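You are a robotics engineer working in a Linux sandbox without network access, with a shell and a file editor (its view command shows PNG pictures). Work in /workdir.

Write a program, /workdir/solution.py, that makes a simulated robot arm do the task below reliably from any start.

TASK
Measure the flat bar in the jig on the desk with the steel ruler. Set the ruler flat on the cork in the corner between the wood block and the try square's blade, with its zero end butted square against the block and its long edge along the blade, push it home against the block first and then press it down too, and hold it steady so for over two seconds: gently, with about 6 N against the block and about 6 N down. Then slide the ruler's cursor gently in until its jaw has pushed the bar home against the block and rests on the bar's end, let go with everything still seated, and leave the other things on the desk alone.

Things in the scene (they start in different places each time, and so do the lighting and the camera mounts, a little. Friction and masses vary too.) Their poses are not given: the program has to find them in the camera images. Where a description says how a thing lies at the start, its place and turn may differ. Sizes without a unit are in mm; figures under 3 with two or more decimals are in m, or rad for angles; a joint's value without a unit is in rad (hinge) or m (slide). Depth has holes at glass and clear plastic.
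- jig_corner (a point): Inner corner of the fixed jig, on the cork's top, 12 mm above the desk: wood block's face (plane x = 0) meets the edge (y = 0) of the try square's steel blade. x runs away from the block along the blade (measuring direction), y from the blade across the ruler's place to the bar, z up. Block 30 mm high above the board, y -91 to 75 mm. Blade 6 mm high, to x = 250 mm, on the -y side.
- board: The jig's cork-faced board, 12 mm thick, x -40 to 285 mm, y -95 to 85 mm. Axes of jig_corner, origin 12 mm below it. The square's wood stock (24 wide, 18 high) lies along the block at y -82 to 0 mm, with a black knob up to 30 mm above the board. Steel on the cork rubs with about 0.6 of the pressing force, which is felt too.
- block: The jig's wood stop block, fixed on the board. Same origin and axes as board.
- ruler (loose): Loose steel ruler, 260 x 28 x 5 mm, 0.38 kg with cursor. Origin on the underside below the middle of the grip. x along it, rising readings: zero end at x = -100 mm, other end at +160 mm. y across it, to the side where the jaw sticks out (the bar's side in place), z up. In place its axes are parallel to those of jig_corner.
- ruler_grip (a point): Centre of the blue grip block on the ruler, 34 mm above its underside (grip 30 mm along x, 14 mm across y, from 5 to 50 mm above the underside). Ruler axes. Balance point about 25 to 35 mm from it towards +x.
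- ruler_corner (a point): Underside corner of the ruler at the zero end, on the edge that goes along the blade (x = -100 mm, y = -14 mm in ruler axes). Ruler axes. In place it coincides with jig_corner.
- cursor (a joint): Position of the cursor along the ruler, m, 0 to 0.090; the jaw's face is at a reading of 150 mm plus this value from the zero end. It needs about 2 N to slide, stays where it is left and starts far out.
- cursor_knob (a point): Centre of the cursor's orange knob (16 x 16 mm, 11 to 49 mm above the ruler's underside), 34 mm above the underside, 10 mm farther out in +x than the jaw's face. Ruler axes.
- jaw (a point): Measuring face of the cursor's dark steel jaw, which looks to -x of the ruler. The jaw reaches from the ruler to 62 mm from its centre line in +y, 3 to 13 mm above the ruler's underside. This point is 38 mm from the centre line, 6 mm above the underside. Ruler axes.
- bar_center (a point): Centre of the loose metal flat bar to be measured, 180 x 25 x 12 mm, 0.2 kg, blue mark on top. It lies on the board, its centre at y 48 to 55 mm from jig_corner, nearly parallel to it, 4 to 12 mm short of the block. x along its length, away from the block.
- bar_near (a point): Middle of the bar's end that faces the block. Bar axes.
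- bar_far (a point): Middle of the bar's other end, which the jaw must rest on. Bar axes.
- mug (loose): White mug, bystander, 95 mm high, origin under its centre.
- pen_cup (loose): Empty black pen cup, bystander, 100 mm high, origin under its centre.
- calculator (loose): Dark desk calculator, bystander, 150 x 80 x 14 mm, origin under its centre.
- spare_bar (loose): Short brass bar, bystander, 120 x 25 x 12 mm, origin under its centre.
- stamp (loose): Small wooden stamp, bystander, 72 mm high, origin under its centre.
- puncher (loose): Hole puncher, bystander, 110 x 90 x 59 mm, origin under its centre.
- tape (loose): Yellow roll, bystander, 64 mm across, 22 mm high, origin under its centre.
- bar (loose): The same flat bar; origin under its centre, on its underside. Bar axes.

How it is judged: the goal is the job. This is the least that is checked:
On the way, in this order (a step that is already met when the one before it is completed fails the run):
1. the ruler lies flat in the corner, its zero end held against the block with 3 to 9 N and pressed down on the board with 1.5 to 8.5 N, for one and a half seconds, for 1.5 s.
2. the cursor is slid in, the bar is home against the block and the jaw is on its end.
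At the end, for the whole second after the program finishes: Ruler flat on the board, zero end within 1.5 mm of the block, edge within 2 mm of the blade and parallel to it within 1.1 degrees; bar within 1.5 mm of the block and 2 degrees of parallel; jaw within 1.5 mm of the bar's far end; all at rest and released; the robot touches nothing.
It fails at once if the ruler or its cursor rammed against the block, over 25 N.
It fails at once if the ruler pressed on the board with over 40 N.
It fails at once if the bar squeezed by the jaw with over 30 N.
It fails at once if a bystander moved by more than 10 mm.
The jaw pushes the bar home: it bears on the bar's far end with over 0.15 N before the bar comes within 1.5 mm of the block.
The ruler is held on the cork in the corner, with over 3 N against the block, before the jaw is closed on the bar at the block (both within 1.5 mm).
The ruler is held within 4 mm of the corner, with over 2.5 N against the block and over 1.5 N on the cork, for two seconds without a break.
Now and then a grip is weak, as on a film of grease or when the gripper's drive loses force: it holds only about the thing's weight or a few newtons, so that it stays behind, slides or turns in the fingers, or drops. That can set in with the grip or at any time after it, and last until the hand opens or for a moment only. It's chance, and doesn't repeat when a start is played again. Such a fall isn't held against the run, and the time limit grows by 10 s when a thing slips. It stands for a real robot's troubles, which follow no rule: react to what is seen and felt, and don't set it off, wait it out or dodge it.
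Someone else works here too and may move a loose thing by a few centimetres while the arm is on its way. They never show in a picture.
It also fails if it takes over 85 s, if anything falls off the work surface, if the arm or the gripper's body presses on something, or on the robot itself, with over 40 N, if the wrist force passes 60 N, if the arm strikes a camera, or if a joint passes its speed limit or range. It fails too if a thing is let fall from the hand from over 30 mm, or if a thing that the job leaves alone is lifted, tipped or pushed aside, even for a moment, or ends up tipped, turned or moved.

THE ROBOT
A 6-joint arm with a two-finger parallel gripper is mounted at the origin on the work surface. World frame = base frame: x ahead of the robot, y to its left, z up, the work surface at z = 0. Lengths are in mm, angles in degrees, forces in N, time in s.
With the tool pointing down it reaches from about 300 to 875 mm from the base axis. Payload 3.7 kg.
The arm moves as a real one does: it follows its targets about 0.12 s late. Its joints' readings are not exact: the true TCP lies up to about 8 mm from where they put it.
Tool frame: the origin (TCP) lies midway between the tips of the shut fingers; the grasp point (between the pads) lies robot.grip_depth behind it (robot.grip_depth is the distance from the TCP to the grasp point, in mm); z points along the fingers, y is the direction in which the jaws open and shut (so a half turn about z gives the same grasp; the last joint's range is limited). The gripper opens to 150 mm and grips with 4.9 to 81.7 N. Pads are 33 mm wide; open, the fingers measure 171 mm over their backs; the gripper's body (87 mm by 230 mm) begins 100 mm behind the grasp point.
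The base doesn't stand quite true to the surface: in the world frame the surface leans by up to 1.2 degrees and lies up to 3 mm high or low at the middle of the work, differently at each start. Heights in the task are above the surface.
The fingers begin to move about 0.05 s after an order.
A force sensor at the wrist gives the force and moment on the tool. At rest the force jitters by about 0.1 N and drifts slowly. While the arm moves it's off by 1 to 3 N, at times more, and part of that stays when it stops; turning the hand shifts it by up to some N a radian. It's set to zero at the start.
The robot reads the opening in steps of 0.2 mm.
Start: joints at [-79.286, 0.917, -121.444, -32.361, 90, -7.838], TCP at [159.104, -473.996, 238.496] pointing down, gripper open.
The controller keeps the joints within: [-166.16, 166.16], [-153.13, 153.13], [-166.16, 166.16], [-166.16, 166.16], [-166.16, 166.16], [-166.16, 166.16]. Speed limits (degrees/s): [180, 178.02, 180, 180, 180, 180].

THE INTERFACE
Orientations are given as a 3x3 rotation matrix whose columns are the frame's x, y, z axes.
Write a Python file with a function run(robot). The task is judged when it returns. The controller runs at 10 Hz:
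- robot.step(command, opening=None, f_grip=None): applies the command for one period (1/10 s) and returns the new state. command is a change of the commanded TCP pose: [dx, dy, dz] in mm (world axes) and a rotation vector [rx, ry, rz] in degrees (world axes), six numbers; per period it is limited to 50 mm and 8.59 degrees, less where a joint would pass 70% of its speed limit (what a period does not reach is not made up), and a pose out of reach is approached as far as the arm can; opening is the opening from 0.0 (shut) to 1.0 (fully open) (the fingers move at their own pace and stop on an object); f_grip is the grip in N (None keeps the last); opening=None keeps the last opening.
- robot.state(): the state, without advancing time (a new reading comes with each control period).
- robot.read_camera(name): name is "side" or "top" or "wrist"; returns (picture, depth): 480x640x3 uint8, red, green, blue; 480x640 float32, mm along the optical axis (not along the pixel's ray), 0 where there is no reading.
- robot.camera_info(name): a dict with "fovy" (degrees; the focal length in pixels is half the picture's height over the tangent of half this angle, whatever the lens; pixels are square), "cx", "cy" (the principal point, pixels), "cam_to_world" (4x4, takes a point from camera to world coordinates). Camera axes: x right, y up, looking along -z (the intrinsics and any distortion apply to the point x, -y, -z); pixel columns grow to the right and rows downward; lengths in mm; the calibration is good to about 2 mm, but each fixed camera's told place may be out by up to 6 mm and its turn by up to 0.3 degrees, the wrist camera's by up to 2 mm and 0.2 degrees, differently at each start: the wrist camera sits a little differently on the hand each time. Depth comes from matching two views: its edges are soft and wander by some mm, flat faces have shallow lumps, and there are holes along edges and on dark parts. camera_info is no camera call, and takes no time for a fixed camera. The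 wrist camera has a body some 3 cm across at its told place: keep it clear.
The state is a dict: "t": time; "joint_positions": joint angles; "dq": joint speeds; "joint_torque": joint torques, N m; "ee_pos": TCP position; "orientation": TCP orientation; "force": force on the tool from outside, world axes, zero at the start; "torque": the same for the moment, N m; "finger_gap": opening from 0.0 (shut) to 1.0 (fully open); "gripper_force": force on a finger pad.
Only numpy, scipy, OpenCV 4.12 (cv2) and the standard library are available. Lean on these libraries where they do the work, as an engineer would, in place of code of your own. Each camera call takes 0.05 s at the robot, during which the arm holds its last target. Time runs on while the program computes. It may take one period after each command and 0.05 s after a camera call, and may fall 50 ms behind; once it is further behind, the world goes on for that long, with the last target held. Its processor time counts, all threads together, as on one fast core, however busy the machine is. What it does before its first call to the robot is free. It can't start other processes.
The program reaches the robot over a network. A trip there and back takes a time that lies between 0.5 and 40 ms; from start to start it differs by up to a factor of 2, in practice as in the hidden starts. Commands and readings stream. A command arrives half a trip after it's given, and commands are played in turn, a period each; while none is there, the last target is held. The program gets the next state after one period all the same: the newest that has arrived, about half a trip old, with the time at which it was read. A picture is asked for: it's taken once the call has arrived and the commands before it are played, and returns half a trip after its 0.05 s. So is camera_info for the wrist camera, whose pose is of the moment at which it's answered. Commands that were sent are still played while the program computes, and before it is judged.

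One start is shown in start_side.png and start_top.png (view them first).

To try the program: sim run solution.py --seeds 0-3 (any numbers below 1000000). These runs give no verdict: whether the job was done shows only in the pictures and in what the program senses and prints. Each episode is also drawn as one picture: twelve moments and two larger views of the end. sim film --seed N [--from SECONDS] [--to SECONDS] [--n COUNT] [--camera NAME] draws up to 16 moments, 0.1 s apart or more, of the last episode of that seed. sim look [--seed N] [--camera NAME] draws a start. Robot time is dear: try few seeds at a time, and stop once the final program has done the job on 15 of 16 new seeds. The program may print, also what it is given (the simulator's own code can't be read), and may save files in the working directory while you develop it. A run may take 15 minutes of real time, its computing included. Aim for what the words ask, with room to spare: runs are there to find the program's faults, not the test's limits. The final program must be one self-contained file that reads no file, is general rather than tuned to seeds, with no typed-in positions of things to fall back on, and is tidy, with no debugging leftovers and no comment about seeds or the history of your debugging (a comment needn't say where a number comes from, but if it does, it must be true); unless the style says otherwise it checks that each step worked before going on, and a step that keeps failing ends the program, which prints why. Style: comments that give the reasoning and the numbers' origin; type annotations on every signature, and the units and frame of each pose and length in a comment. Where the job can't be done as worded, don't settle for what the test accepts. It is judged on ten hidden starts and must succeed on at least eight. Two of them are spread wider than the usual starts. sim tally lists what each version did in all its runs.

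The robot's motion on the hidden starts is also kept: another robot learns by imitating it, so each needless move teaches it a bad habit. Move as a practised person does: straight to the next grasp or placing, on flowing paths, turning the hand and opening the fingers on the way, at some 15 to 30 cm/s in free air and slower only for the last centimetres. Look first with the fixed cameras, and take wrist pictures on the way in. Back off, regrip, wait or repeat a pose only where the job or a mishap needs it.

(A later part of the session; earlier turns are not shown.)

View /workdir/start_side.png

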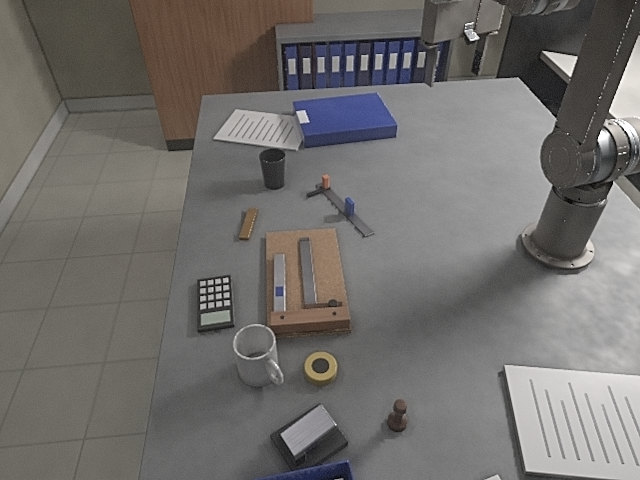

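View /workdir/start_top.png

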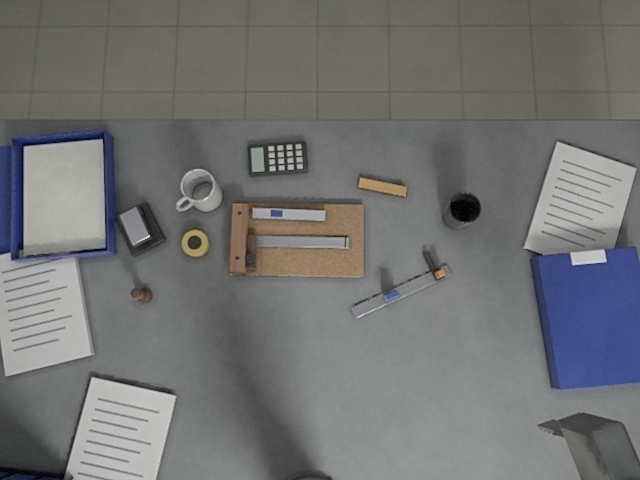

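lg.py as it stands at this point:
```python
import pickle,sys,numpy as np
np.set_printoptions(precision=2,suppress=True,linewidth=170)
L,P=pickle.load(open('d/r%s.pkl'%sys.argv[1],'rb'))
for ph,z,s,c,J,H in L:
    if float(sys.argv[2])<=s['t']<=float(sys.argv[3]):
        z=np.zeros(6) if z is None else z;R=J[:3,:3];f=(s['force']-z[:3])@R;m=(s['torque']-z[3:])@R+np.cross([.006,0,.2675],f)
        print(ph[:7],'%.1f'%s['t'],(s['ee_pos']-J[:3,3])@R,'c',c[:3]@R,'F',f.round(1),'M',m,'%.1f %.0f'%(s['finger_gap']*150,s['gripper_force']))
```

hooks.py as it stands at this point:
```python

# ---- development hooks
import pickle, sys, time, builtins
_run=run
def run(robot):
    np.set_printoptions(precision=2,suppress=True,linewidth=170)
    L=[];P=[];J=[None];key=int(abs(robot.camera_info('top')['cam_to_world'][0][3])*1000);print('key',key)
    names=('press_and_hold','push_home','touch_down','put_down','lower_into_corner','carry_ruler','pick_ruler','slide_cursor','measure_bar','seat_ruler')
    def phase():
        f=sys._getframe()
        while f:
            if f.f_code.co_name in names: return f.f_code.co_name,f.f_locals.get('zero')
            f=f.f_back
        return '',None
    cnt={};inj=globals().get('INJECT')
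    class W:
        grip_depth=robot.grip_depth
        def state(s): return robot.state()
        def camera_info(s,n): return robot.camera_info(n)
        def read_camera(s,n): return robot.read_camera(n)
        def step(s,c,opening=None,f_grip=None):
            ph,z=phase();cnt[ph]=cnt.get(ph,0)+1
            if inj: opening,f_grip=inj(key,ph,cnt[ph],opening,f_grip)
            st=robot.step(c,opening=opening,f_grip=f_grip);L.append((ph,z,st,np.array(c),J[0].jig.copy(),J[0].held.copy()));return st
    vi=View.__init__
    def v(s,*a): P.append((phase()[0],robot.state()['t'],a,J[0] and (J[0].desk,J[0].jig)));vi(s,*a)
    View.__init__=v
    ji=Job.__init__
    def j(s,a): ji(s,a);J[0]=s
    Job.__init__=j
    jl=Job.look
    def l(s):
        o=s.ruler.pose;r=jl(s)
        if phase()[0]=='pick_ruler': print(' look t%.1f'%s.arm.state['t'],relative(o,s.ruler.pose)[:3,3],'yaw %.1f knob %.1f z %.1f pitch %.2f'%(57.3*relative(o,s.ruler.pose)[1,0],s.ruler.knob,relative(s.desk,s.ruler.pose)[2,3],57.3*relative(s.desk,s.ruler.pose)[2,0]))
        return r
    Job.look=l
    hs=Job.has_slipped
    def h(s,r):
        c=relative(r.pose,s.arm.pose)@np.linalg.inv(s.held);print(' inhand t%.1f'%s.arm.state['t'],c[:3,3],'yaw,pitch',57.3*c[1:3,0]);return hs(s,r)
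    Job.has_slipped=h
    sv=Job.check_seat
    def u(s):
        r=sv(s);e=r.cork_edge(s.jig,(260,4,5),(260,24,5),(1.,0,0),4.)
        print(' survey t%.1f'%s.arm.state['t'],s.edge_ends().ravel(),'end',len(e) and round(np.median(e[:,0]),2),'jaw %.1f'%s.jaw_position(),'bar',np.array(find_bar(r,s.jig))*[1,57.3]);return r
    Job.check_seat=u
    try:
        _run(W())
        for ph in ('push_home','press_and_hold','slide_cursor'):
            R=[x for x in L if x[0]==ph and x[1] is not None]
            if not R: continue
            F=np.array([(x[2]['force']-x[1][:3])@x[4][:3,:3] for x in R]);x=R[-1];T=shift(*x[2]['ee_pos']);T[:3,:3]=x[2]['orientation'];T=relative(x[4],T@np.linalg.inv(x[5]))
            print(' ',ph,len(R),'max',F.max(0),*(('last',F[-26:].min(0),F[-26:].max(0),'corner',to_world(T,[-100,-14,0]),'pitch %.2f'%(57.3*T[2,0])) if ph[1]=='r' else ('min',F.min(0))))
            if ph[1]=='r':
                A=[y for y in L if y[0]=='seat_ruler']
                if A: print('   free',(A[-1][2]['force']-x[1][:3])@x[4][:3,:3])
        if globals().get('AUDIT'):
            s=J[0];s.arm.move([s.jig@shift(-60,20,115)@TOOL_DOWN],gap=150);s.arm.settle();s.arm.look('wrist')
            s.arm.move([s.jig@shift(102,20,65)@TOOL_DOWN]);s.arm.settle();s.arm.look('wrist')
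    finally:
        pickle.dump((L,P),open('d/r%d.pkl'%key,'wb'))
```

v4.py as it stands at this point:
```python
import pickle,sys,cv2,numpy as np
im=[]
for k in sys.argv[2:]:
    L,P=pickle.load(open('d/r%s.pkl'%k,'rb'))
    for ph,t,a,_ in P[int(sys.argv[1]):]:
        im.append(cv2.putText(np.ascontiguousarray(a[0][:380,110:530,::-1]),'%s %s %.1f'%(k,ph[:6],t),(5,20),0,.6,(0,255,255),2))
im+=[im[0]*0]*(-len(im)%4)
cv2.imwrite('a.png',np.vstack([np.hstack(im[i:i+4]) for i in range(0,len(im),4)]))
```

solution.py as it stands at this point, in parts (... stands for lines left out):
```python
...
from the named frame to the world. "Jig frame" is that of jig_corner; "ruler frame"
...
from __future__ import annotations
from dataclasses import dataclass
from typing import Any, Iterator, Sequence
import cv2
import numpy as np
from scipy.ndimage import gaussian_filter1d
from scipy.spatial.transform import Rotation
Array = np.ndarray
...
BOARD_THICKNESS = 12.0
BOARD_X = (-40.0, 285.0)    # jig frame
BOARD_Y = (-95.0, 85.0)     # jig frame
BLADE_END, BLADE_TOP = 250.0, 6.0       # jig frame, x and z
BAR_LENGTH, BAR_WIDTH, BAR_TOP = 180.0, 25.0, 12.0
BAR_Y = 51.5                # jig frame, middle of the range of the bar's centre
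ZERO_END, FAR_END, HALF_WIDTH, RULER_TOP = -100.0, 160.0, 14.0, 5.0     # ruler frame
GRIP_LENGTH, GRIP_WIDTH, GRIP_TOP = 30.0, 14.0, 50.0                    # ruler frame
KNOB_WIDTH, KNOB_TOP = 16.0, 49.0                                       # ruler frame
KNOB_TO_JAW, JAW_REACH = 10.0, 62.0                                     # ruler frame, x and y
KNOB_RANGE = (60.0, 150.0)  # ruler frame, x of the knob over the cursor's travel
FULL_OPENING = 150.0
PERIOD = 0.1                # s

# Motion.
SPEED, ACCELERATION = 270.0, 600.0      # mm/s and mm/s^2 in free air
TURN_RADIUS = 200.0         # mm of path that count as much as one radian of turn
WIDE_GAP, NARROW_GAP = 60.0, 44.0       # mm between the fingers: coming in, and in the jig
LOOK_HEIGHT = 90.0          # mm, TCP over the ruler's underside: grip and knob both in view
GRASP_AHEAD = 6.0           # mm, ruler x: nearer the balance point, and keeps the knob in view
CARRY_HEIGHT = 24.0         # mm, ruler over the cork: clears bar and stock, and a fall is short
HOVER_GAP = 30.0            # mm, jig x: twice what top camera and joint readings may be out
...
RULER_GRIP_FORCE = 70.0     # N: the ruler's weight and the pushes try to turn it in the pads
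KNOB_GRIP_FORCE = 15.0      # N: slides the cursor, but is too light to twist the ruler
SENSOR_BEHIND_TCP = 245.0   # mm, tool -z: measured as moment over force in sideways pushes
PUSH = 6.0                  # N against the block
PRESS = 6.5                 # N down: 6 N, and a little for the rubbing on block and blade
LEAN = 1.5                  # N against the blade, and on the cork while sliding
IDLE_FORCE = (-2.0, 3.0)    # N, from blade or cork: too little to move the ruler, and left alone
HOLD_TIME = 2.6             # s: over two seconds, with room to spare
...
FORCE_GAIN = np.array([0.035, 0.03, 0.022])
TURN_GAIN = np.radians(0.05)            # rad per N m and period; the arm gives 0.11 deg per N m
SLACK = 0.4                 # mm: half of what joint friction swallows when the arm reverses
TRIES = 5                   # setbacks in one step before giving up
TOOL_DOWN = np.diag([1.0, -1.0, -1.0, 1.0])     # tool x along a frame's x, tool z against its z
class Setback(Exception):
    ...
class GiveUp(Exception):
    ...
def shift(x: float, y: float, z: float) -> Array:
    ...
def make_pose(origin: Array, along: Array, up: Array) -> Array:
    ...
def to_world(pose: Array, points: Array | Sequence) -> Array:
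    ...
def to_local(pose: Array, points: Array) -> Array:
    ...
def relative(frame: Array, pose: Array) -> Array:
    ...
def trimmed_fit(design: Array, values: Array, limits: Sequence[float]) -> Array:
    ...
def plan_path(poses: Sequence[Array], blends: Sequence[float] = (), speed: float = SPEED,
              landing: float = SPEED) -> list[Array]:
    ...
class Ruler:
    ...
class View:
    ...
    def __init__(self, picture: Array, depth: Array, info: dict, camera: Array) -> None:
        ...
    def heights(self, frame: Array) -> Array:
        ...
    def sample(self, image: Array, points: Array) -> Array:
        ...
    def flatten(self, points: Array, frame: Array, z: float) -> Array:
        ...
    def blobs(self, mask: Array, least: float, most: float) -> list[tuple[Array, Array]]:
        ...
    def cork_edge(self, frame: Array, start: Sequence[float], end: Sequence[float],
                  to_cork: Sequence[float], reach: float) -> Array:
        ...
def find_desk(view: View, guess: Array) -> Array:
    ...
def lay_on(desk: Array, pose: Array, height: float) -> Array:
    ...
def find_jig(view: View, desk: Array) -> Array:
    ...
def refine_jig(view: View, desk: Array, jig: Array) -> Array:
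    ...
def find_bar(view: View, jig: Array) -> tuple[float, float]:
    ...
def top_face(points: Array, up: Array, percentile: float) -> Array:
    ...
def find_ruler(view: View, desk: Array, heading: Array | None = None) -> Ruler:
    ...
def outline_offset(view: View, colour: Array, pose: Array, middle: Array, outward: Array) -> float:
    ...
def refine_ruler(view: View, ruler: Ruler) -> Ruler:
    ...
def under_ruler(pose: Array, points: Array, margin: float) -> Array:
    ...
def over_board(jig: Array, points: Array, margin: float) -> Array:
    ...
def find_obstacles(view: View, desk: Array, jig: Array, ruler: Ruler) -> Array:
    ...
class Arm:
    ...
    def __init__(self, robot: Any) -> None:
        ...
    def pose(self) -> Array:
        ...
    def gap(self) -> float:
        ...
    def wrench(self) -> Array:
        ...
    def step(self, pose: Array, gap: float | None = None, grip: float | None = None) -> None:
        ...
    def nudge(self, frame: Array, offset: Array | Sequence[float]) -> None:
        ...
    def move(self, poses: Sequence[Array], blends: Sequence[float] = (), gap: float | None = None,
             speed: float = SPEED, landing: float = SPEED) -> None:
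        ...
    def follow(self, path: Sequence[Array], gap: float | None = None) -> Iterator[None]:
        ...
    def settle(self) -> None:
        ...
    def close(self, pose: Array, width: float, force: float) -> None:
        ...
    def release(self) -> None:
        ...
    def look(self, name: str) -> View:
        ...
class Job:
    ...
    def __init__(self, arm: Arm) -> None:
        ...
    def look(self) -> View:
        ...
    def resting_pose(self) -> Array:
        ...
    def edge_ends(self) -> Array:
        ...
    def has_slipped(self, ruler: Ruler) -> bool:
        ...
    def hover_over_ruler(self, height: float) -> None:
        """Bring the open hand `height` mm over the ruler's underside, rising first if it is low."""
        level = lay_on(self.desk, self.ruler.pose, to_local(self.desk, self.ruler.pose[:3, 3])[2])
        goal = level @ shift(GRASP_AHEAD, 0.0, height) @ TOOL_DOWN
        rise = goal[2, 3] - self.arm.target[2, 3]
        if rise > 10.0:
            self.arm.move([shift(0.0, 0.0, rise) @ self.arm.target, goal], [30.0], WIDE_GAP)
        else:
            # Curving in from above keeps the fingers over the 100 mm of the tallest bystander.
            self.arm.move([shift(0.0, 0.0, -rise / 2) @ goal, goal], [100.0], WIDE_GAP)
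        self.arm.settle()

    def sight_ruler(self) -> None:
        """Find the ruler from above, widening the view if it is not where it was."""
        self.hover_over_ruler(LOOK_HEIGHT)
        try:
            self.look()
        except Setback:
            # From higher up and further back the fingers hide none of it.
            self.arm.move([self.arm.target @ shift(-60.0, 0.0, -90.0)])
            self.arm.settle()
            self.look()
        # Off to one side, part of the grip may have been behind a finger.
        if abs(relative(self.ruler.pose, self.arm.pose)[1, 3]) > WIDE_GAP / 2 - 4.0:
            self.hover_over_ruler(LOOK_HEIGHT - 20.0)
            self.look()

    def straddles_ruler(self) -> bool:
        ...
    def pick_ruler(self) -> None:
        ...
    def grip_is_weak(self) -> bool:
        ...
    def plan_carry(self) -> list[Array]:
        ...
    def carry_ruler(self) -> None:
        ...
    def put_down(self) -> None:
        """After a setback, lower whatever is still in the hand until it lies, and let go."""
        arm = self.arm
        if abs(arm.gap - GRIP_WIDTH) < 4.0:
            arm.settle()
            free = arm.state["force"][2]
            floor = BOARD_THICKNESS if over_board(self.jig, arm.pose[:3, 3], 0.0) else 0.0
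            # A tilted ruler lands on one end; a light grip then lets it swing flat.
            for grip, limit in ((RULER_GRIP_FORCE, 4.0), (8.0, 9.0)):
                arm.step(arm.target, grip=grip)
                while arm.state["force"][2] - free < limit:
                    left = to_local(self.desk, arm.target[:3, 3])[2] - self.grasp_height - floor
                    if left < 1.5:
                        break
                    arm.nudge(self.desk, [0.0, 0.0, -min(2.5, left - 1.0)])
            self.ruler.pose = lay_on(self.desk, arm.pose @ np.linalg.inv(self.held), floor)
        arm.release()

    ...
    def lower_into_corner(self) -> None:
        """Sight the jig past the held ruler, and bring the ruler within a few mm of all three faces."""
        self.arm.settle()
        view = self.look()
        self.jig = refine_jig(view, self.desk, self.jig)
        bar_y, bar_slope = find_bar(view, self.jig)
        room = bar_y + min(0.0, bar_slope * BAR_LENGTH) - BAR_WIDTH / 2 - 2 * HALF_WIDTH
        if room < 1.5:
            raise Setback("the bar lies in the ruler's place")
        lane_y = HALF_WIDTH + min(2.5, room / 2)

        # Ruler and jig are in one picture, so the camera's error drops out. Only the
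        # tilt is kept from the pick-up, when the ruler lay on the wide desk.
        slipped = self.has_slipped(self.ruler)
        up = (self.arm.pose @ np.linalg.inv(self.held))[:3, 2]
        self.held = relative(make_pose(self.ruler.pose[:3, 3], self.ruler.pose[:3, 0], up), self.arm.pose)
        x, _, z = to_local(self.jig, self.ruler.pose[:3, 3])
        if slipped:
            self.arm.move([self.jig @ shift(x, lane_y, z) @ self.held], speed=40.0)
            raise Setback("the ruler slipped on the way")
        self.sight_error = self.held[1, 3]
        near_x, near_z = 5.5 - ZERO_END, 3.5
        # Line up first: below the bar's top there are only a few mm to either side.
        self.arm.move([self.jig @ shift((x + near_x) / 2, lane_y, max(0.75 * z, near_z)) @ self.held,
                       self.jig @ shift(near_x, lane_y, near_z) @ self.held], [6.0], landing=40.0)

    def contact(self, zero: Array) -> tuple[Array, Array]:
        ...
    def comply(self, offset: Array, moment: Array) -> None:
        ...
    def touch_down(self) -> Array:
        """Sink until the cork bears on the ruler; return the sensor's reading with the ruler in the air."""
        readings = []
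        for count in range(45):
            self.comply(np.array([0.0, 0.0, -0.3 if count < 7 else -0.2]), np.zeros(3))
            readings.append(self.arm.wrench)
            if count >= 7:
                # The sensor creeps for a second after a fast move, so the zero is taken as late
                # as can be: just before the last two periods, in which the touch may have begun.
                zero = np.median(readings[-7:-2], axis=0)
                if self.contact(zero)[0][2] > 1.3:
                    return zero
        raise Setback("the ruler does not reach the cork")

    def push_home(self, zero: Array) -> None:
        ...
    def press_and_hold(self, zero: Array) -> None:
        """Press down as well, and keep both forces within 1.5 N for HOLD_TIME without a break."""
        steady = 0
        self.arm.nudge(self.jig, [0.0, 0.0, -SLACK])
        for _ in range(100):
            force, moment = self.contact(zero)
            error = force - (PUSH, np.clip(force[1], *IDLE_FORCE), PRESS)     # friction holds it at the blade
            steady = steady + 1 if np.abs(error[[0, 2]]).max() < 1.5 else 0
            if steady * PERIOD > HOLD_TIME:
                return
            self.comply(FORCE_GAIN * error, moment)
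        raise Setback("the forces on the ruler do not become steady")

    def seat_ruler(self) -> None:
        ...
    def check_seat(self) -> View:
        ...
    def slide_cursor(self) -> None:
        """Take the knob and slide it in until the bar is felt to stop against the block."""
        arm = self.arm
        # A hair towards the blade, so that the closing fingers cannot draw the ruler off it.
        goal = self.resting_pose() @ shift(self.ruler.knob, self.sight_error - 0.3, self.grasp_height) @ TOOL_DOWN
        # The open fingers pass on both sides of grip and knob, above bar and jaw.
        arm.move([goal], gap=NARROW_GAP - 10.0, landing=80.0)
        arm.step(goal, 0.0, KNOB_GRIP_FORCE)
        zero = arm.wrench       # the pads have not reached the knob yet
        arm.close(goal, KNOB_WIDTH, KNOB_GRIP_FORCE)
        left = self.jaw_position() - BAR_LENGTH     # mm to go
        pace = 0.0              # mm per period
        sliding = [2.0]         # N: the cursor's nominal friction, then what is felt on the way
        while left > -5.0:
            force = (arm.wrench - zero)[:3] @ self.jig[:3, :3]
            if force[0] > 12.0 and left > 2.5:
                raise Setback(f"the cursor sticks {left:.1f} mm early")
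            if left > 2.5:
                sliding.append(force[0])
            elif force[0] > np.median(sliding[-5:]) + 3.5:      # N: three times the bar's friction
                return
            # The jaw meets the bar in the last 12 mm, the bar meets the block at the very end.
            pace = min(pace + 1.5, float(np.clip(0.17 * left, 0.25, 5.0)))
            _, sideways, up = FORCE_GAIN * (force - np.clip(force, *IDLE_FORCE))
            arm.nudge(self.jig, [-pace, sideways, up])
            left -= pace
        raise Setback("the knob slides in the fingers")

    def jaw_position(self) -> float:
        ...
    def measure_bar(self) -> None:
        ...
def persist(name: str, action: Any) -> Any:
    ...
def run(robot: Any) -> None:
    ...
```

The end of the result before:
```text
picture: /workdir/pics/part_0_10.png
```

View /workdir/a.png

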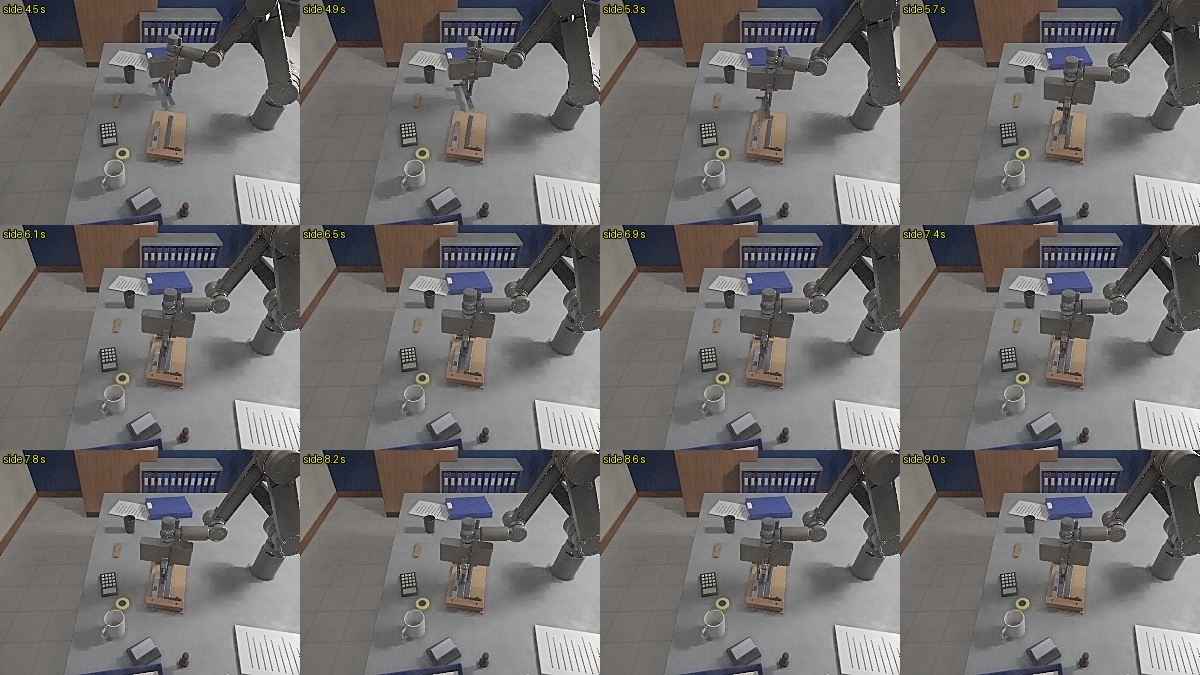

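```bash
cd /workdir; cat p1.py - > p2.py <<'E'
rep("[2] - self.grasp_height - floor","[2] - self.held[2, 3] - floor")
rep("-min(2.5, left - 1.0)]","-np.clip(left / 4, 0.7, 2.5)]")
rep('''        self.sight_error = self.held[1, 3]
''','')
rep('''        x, _, z = to_local(self.jig, self.ruler.pose[:3, 3])
''','''        self.sight_error = self.held[1, 3]
        x, _, z = to_local(self.jig, self.ruler.pose[:3, 3])
''')
rep("pace + 1.5, float(np.clip(0.17 * left, 0.25, 5.0))","pace + 0.6, float(np.clip(0.2 * left, 0.25, 3.5))")
rep('''            if count >= 7:
''','''            if count < 7 and readings[-1][2] - readings[0][2] > 6.0:
                raise Setback("the ruler met the cork too early")
            if count >= 7:
''')
rep('''            self.comply(FORCE_GAIN * error, moment)
''','''            offset = FORCE_GAIN * error
            # As the arm gives under the press, the hand creeps towards the block and away from
            # the base by roughly half as much; pressing at a slant makes up for that.
            self.comply(offset + 0.5 * offset[2] * (outward - (1.0, 0.0, 0.0)), moment)
''')
rep('''        steady = 0
''','''        steady = 0
        reach = self.arm.pose[:3, 3] * (1.0, 1.0, 0.0)
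        outward = reach @ self.jig[:3, :3] / np.linalg.norm(reach)      # away from the base, jig axes
''')
rep('''        self.arm.settle()
        self.check_seat()

''','''        self.arm.settle()
        # All that the empty hand may miss is the ruler's weight, or the forces held were not the true ones.
        error = self.contact(zero)[0] - (0.0, 0.0, RULER_WEIGHT)
        if np.abs(error[[0, 2]]).max() > 1.8:
            raise Setback(f"the force zero was out by {np.linalg.norm(error):.1f} N during the hold")
        self.check_seat()

''')
rep("FULL_OPENING = 150.0\n","FULL_OPENING = 150.0\nRULER_WEIGHT = 3.7          # N, from its 0.38 kg\n")
open('solution.py','w').write(s)
s=open('hooks.py').read()
rep("L.append((ph,z,st","st=dict(st,gripper_force=55.) if WEAK[0] and st['gripper_force']>1 else st;L.append((ph,z,st")
rep("_run=run\n","_run=run\nWEAK=[0]\n")
open('hooks.py','w').write(s)
E
python3 p2.py
cat > inj.py <<'E'
AUDIT=1
def INJECT(key,ph,n,o,f):
    P,N,kind=PLAN[key]
    if o is not None and o>.15: WEAK[0]=0
    if ph==P:
        if kind=='weak' and n==N: WEAK[0]=1
        if kind=='moment':
            if n==N: WEAK[0]=1
            if n==N+3: WEAK[0]=0; return o,70.
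        if kind=='drop':
            if N<=n<N+3: WEAK[0]=0; return .125,f
            if n==N+3: return 0.,f
    return o,(4.9 if WEAK[0] else f)
E
sed -i "s/if WEAK\[0\] and st\['gripper_force'\]>1 else st/if (WEAK[0] and st['gripper_force']>1) or (inj and ph=='carry_ruler') else st/" hooks.py
(cat solution.py; echo "PLAN={385525:('carry_ruler',1,'drop'),387523:('carry_ruler',14,'drop'),373535:('carry_ruler',11,'drop'),367101:('carry_ruler',9,'drop'),384048:('carry_ruler',1,'weak'),378933:('carry_ruler',10,'moment'),423158:('lower_into_corner',5,'drop'),354208:('push_home',5,'weak')}"; cat inj.py hooks.py) > dev.py; sim run dev.py --seeds 0-7 | grep -v -e drawn -e push_home -e free
```

```text
seed 0: ran (28.12 s)
  peaks (forces smoothed over 0.04 s; joint_speed as a share of its limit): {'wrist_N': 13.62, 'joint_speed': 0.29}
  printed:
    key 385525
     look t2.9 [ 4.29 -1.44  8.7 ] yaw 1.1 knob 139.0 z -0.0 pitch -0.02
     inhand t4.6 [-0.15 -1.77 21.04] yaw,pitch [ 0.18 -0.05]
    seating the ruler: the ruler slipped as it was lifted
     look t6.1 [ 0.15  1.35 -0.14] yaw -0.2 knob 140.4 z -0.2 pitch 0.05
     inhand t7.2 [-0.13 -0.77 -0.02] yaw,pitch [0.01 0.1 ]
     inhand t9.0 [-0.12 -0.71 -0.08] yaw,pitch [0.06 0.13]
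     survey t17.5 [  1.13   0.05  -0.05 261.13   0.    -0.05] end 259.82 jaw 231.5 bar [52.75  0.87]
     survey t23.8 [  1.07   0.02  -0.07 261.07  -0.33  -0.07] end 260.13 jaw 180.6 bar [55.21  0.1 ]
    Done: the jaw rests on the bar, 181 mm from the block.
      press_and_hold 38 max [8.87 1.04 6.84] last [ 5.49 -2.02  5.85] [ 6.42 -1.46  6.84] corner [ 0.9   0.07 -0.18] pitch -0.02
      slide_cursor 37 max [6.76 0.59 1.72] min [-0.21 -0.69 -3.38]
seed 1: ran (33.58 s)
  peaks (forces smoothed over 0.04 s; joint_speed as a share of its limit): {'wrist_N': 8.16, 'joint_speed': 0.23}
  printed:
    key 387523
     look t2.3 [ 6.81  8.22 11.41] yaw 1.3 knob 122.4 z -0.1 pitch -0.03
     inhand t4.0 [-0.27 -3.23  0.02] yaw,pitch [0.28 0.25]
    seating the ruler: the ruler slid out of the fingers
     look t6.9 [ 59.77 -39.53  -2.48] yaw -2.6 knob 120.0 z 9.0 pitch -3.41
     look t8.0 [ 1.48 -0.95 -0.17] yaw 0.1 knob 122.2 z 8.9 pitch -3.38
     inhand t9.7 [-0.23 -3.2   0.06] yaw,pitch [0.06 0.06]
     inhand t11.3 [-0.16 -3.22  0.07] yaw,pitch [0.05 0.1 ]
     survey t22.9 [  1.99   0.02  -0.04 261.99   0.29  -0.04] end 259.67 jaw 213.8 bar [51.15 -0.43]
     survey t29.1 [  1.49   0.24  -0.27 261.49  -0.23  -0.27] end 259.97 jaw 180.4 bar [50.28 -0.17]
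    Done: the jaw rests on the bar, 180 mm from the block.
      press_and_hold 69 max [7.22 2.67 8.55] last [ 5.83 -1.5   5.62] [ 6.69 -0.65  6.7 ] corner [1.31 0.31 0.12] pitch -0.21
      slide_cursor 37 max [5.51 1.9  5.01] min [-0.6  -0.87 -2.53]
seed 2: ran (21.31 s)
  peaks (forces smoothed over 0.04 s; joint_speed as a share of its limit): {'wrist_N': 4.74, 'joint_speed': 0.33}; upsets: ['ruler was moved 19 mm at 1.8 s']
  printed:
    key 373535
     look t2.6 [ 3.52 14.4   0.02] yaw 0.6 knob 126.1 z -0.2 pitch 0.04
     inhand t4.3 [ 0.19 -1.48  0.25] yaw,pitch [0.15 0.07]
    seating the ruler: the ruler slid out of the fingers
    seating the ruler: the ruler is not seen standing upright
    seating the ruler: the ruler is not seen standing upright
    seating the ruler: the ruler is not seen standing upright
     look t15.3 [-150.86   19.6   -22.25] yaw -17.9 knob 212.7 z -12.2 pitch 45.99
    seating the ruler: the ruler is not seen standing upright
    Stopped: seating the ruler failed 5 times.
seed 3: ran (20.46 s, 0.07 s of it while the program computed)
  peaks (forces smoothed over 0.04 s; joint_speed as a share of its limit): {'wrist_N': 4.65, 'joint_speed': 0.27}; upsets: ['ruler was moved 25 mm at 1.4 s']
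  printed:
    key 367101
     look t2.8 [-19.89  -3.3    3.03] yaw 0.1 knob 135.5 z -0.2 pitch -0.03
     inhand t4.5 [-0.02 -0.93  0.24] yaw,pitch [0.01 0.15]
    seating the ruler: the ruler slid out of the fingers
     look t8.1 [-166.03   34.08  -21.24] yaw -0.8 knob 195.2 z -10.8 pitch 41.87
    seating the ruler: the ruler is not seen standing upright
    seating the ruler: the ruler is not seen standing upright
    seating the ruler: the ruler is not seen standing upright
    seating the ruler: the ruler is not seen standing upright
    Stopped: seating the ruler failed 5 times.
seed 4: ran (29.37 s, 0.05 s of it while the program computed)
  peaks (forces smoothed over 0.04 s; joint_speed as a share of its limit): {'wrist_N': 8.75, 'joint_speed': 0.25}
  printed:
    key 384048
     look t2.6 [8.37 1.51 9.96] yaw -0.2 knob 125.3 z -0.2 pitch -0.04
     inhand t4.2 [ 4.34 -1.45  0.79] yaw,pitch [0.09 7.78]
    seating the ruler: the ruler slipped as it was lifted
     look t6.7 [ 0.77  1.32 -0.61] yaw -0.0 knob 124.9 z -0.1 pitch -0.06
     inhand t7.7 [ 0.12  0.36 -0.14] yaw,pitch [-0.6   0.26]
     inhand t9.5 [ 0.08 -0.71 -0.1 ] yaw,pitch [-0.47  0.22]
     survey t18.7 [  2.18   0.84  -0.11 262.18  -0.41  -0.11] end 259.77 jaw 217.1 bar [51.7  -0.97]
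     survey t25.0 [  2.05   0.44  -0.03 262.05  -0.28  -0.03] end 259.91 jaw 180.7 bar [51.05 -0.86]
    Done: the jaw rests on the bar, 181 mm from the block.
      press_and_hold 37 max [8.45 1.85 6.7 ] last [ 5.7  -2.03  5.25] [ 6.89 -1.15  6.7 ] corner [ 1.74 -0.2  -0.31] pitch -0.06
      slide_cursor 38 max [6.31 0.18 0.37] min [-0.8  -1.34 -2.67]
seed 5: ran (36.19 s)
  peaks (forces smoothed over 0.04 s; joint_speed as a share of its limit): {'wrist_N': 8.7, 'joint_speed': 0.32}
  printed:
    key 378933
     look t2.5 [7.7  2.4  5.26] yaw 2.0 knob 126.7 z -0.1 pitch 0.01
     inhand t4.2 [-0.2  -1.03  0.06] yaw,pitch [0.06 0.1 ]
     inhand t6.5 [ 4.36 -0.62  0.9 ] yaw,pitch [-0.31  8.62]
    seating the ruler: the ruler slipped on the way
     look t8.6 [ 6.09  0.11 -0.08] yaw -0.3 knob 126.6 z 12.0 pitch -0.06
     inhand t9.4 [-0.09 -0.15 -0.03] yaw,pitch [0.02 0.09]
    seating the ruler: the ruler slides in the fingers
     look t14.2 [ 3.71 -0.07  0.08] yaw 0.0 knob 128.2 z 12.0 pitch -0.03
     inhand t15.0 [ 0.   -0.8  -0.05] yaw,pitch [0.04 0.06]
     survey t25.6 [  0.53  -0.59   0.14 260.53  -0.19   0.14] end 0 jaw 216.9 bar [53.22 -1.63]
     survey t31.9 [  0.87  -1.06   0.15 260.87   0.12   0.15] end 259.94 jaw 180.9 bar [51.86 -1.21]
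    Done: the jaw rests on the bar, 181 mm from the block.
      press_and_hold 40 max [8.38 1.32 7.27] last [5.68 0.58 5.35] [6.53 1.31 6.44] corner [-1.74 -0.85  1.23] pitch -0.32
      slide_cursor 38 max [5.41 0.47 1.21] min [-1.16 -1.93 -2.8 ]
seed 6: ran (37.82 s)
  peaks (forces smoothed over 0.04 s; joint_speed as a share of its limit): {'wrist_N': 10.08, 'joint_speed': 0.17}
  printed:
    key 423158
     look t2.3 [ 3.09 -1.87 -2.68] yaw 2.4 knob 141.3 z 0.1 pitch -0.06
     inhand t4.0 [-0.15 -0.46 -0.14] yaw,pitch [0.05 0.07]
     inhand t6.5 [-0.54 -0.55 -0.04] yaw,pitch [0.01 0.02]
    seating the ruler: the ruler slides in the fingers
     look t15.2 [10.38 -0.32  0.02] yaw 0.1 knob 141.2 z 12.0 pitch 0.04
     inhand t16.1 [-0.42  0.1  -0.04] yaw,pitch [ 0.03 -0.07]
     survey t26.9 [  0.03  -0.11  -0.04 260.03  -0.23  -0.04] end 259.75 jaw 231.7 bar [55.76 -0.73]
     survey t33.5 [  0.19  -0.09   0.02 260.19  -0.41   0.02] end 260.1 jaw 180.2 bar [55.04 -0.49]
    Done: the jaw rests on the bar, 180 mm from the block.
      press_and_hold 63 max [ 6.83  2.38 12.66] last [6.29 1.11 6.4 ] [6.83 2.07 7.28] corner [ 0.48 -0.24  0.11] pitch -0.06
      slide_cursor 40 max [5.67 1.97 5.09] min [-0.59 -2.37 -3.15]
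seed 7: ran (28.69 s)
  peaks (forces smoothed over 0.04 s; joint_speed as a share of its limit): {'wrist_N': 7.12, 'joint_speed': 0.23}
  printed:
    key 354208
     look t2.5 [-0.44 -1.31  4.09] yaw -0.2 knob 121.3 z -0.0 pitch 0.01
     inhand t4.2 [-0.25 -1.9   0.04] yaw,pitch [0.07 0.1 ]
     inhand t6.4 [-0.29 -1.83  0.08] yaw,pitch [0.11 0.08]
     survey t18.2 [  0.91  -0.52  -0.02 260.91  -0.38  -0.02] end 259.63 jaw 211.7 bar [52.29  1.1 ]
     survey t24.3 [  0.9   -0.24  -0.08 260.9   -0.52  -0.08] end 259.91 jaw 180.8 bar [53.84  0.62]
    Done: the jaw rests on the bar, 181 mm from the block.
      press_and_hold 67 max [6.91 3.24 6.79] last [5.81 0.25 5.29] [6.91 1.41 6.79] corner [ 0.65  0.17 -0.3 ] pitch 0.06
      slide_cursor 36 max [4.98 1.06 0.3 ] min [-0.86 -0.59 -2.29]
8 run
```

```bash
cd /workdir; sed -i 's/P\[int(sys.argv\[1\]):\]/P[slice(*map(int,sys.argv[1].split(",")))]/' v4.py; python3 v4.py 3,7 373535 367101 387523 378933; python3 lg.py 378933 8.5 14|awk 'NR%2';  python3 lg.py 423158 16 24|awk 'NR%3==0'
```

View /workdir/a.png

```text
put_dow 8.5 [131.59  14.4   23.44] c [0. 0. 0.] F [-0.6  1.   0. ] M [-0.2  -0.14 -0.01] 41.7 0
pick_ru 8.8 [131.71  14.59  23.62] c [ 0.97 -0.31 -0.19] F [-0.3  1.   0. ] M [-0.2  -0.08 -0.01] 44.1 0
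pick_ru 9.0 [132.81  14.32  22.98] c [0. 0. 0.] F [-0.2  0.8  0.2] M [-0.15 -0.07 -0.02] 42.8 0
pick_ru 9.2 [133.05  14.1   22.48] c [0. 0. 0.] F [-0.4  0.8 -1. ] M [-0.23 -0.14 -0.01] 13.7 70
lower_i 9.4 [133.05  14.1   22.47] c [0. 0. 0.] F [-0.4  0.6  0.3] M [-0.17 -0.09 -0.01] 13.9 41
lower_i 9.7 [132.4   14.31  22.5 ] c [-5.    0.61  1.48] F [1.6 1.5 0.6] M [-0.29  0.02 -0.  ] 13.9 23
lower_i 9.9 [123.55  15.19  24.57] c [-3.84  0.14  0.34] F [-0.2  0.8 -2.1] M [-0.15 -0.17 -0.03] 13.9 23
lower_i 10.1 [115.31  15.76  26.25] c [-2.53  0.   -0.  ] F [ 0.1  1.4 -1.8] M [-0.33 -0.07 -0.02] 13.9 23
touch_d 10.3 [111.19  16.14  26.77] c [ 0.  -0.  -0.3] F [ 0.6 -0.4  2.1] M [-0.21 -0.03 -0.01] 13.9 23
touch_d 10.5 [111.13  16.12  25.84] c [ 0.  -0.  -0.3] F [0.1 1.6 2.2] M [-0.21 -0.    0.04] 13.9 23
touch_d 10.7 [111.14  16.12  24.95] c [ 0.  -0.  -0.3] F [-0.2  0.8  2.3] M [-0.16 -0.08  0.02] 13.9 23
touch_d 10.9 [111.16  16.12  24.3 ] c [-0.   0.  -0.2] F [-0.   1.4  2.1] M [-0.13 -0.03  0.05] 13.9 23
touch_d 11.1 [111.19  16.1   23.88] c [-0.   0.  -0.2] F [-0.   1.4  0.1] M [-0.04 -0.    0.01] 13.9 23
touch_d 11.3 [111.29  15.9   23.34] c [-0.   0.  -0.2] F [-0.1  1.5  0.1] M [-0.03 -0.02  0.02] 13.9 23
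touch_d 11.5 [111.37  15.77  22.84] c [-0.   0.  -0.2] F [-0.2  0.5 -0.1] M [ 0.05 -0.04 -0.  ] 13.9 23
touch_d 11.7 [111.4   15.73  22.39] c [-0.   0.  -0.2] F [ 0.1 -0.   0.1] M [ 0.04  0.02 -0.03] 13.9 23
touch_d 11.9 [111.41  15.71  21.98] c [-0.   0.  -0.2] F [ 0.6 -0.1  0. ] M [ 0.04  0.13 -0.  ] 13.9 23
touch_d 12.1 [111.41  15.71  21.58] c [-0.   0.  -0.2] F [-0.   0.5  0.1] M [-0.14 -0.01  0.01] 13.9 23
touch_d 12.3 [111.42  15.72  21.18] c [-0.   0.  -0.2] F [-0.1  0.4 -0. ] M [-0.08 -0.03  0.02] 13.9 23
touch_d 12.5 [111.43  15.72  20.78] c [-0.   0.  -0.2] F [-0.1 -0.3 -0. ] M [ 0.1  -0.02  0.01] 13.9 23
touch_d 12.7 [111.44  15.71  20.37] c [-0.   0.  -0.2] F [ 0.2 -0.6 -0.2] M [ 0.19  0.04 -0.  ] 13.9 23
touch_d 12.9 [111.44  15.71  19.97] c [-0.   0.  -0.2] F [-0.1  0.1 -0.3] M [-0.03 -0.03  0.  ] 13.9 23
touch_d 13.1 [111.41  15.67  19.56] c [-0.   0.  -0.2] F [ 0.2 -0.2 -0.1] M [ 0.04  0.01 -0.01] 13.9 23
touch_d 13.3 [111.36  15.64  19.16] c [-0.   0.  -0.2] F [ 0.3 -0.1 -0. ] M [-0.02  0.06 -0.01] 13.9 23
touch_d 13.5 [111.37  15.64  18.75] c [-0.   0.  -0.2] F [ 0.2 -0.2  0.2] M [-0.01  0.05 -0.02] 13.9 23
put_dow 13.7 [111.38  15.64  18.48] c [0. 0. 0.] F [0.  2.6 2. ] M [-0.21 -0.05  0.02] 13.9 23
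put_dow 13.9 [111.41  15.46  18.34] c [0. 0. 0.] F [ 0.   0.7 -0.4] M [-0.17 -0.   -0.01] 15.2 0
lower_i 16.3 [111.8   14.08  22.66] c [-0.04  0.8   1.74] F [-0.8 -1.1  1.2] M [ 0.02 -0.07 -0.07] 13.7 70
touch_d 16.6 [112.19  15.46  25.35] c [ 0.   0.  -0.3] F [-0.1  0.4 -3.9] M [-0.08  0.11 -0.01] 13.7 70
touch_d 16.9 [111.92  15.65  25.51] c [ 0.   0.  -0.3] F [-0.2  0.3 -3.6] M [-0.07  0.09 -0.  ] 13.7 70
touch_d 17.2 [111.85  16.17  24.79] c [ 0.   0.  -0.2] F [-0.1 -0.  -3.9] M [ 0.02  0.11 -0.01] 13.7 70
touch_d 17.5 [111.82  16.12  23.91] c [ 0.   0.  -0.2] F [ 0.1  0.4 -0.2] M [-0.11  0.03 -0.01] 13.7 70
touch_d 17.8 [111.8   15.93  23.16] c [ 0.   0.  -0.2] F [ 0.2 -0.   0.1] M [0.01 0.03 0.01] 13.7 70
touch_d 18.1 [111.84  16.02  22.68] c [ 0.   0.  -0.2] F [-0.1 -0.7  1.9] M [ 0.03 -0.07 -0.03] 13.7 70
push_ho 18.4 [111.86  16.1   22.68] c [-0.35 -0.25  0.03] F [1.3 0.7 4.2] M [-0.03  0.04 -0.01] 13.7 70
push_ho 18.7 [110.72  15.06  22.66] c [-0.35 -0.25  0.08] F [1.3 1.  4.7] M [-0.04  0.07  0.02] 13.7 70
push_ho 19.0 [109.38  13.87  22.67] c [-0.35 -0.25  0.04] F [0.8 0.5 2.8] M [ 0.01 -0.04  0.01] 13.7 70
push_ho 19.3 [108.21  13.02  22.68] c [-0.35 -0.25  0.  ] F [0.1 0.  0.9] M [ 0.02 -0.13 -0.  ] 13.7 70
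push_ho 19.6 [107.23  12.87  23.15] c [-0.35 -0.   -0.03] F [0.7 2.2 0.2] M [-0.04  0.09 -0.06] 13.7 70
push_ho 19.9 [106.74  12.86  23.27] c [-0.14  0.02 -0.03] F [3.  1.9 0.7] M [ 0.06  0.19 -0.01] 13.7 70
push_ho 20.2 [106.7   12.86  23.29] c [-0.05  0.01 -0.01] F [5.4 2.  1.2] M [0.01 0.23 0.03] 13.7 70
press_a 20.5 [106.69  12.86  23.32] c [ 0.01 -0.06 -0.11] F [4.7 1.7 1.3] M [-0.03  0.11  0.02] 13.7 70
press_a 20.8 [106.69  12.85  23.35] c [ 0.03 -0.06 -0.12] F [5.2 1.8 0.8] M [-0.02  0.15  0.03] 13.7 70
press_a 21.1 [106.68  12.84  23.24] c [ 0.03 -0.05 -0.1 ] F [5.7 1.6 2. ] M [-0.07  0.17  0.03] 13.7 70
press_a 21.4 [106.67  12.84  23.05] c [ 0.05 -0.05 -0.11] F [6.2 1.8 2.1] M [-0.07  0.16 -0.02] 13.7 70
press_a 21.7 [106.67  12.83  22.85] c [ 0.07 -0.05 -0.1 ] F [6.4 1.9 2.1] M [ 0.02  0.17 -0.05] 13.7 70
press_a 22.0 [106.7   12.84  22.71] c [ 0.05 -0.04 -0.08] F [5.6 1.3 3.7] M [-0.07  0.1  -0.06] 13.7 70
press_a 22.3 [106.69  12.86  22.7 ] c [-0.01 -0.01 -0.03] F [5.2 0.4 5.4] M [-0.07  0.09 -0.06] 13.7 70
press_a 22.6 [106.69  12.92  22.66] c [-0.08  0.04  0.09] F [ 4.3 -2.8 11.9] M [-0.14 -0.09 -0.05] 13.7 70
press_a 22.9 [106.69  12.92  22.66] c [-0.11  0.03  0.12] F [ 4.5 -2.9 11.8] M [-0.11  0.   -0.06] 13.7 70
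press_a 23.2 [106.69  12.91  22.65] c [-0.1   0.03  0.12] F [ 4.6 -2.9 11.8] M [-0.13  0.04 -0.03] 13.7 70
press_a 23.5 [106.69  12.9   22.65] c [-0.11  0.05  0.13] F [ 4.8 -2.  12.7] M [-0.14 -0.01  0.02] 13.7 70
press_a 23.8 [106.68  12.86  22.67] c [-0.04  0.03  0.05] F [6.4 1.1 8.1] M [-0.13  0.07  0.07] 13.7 70
```

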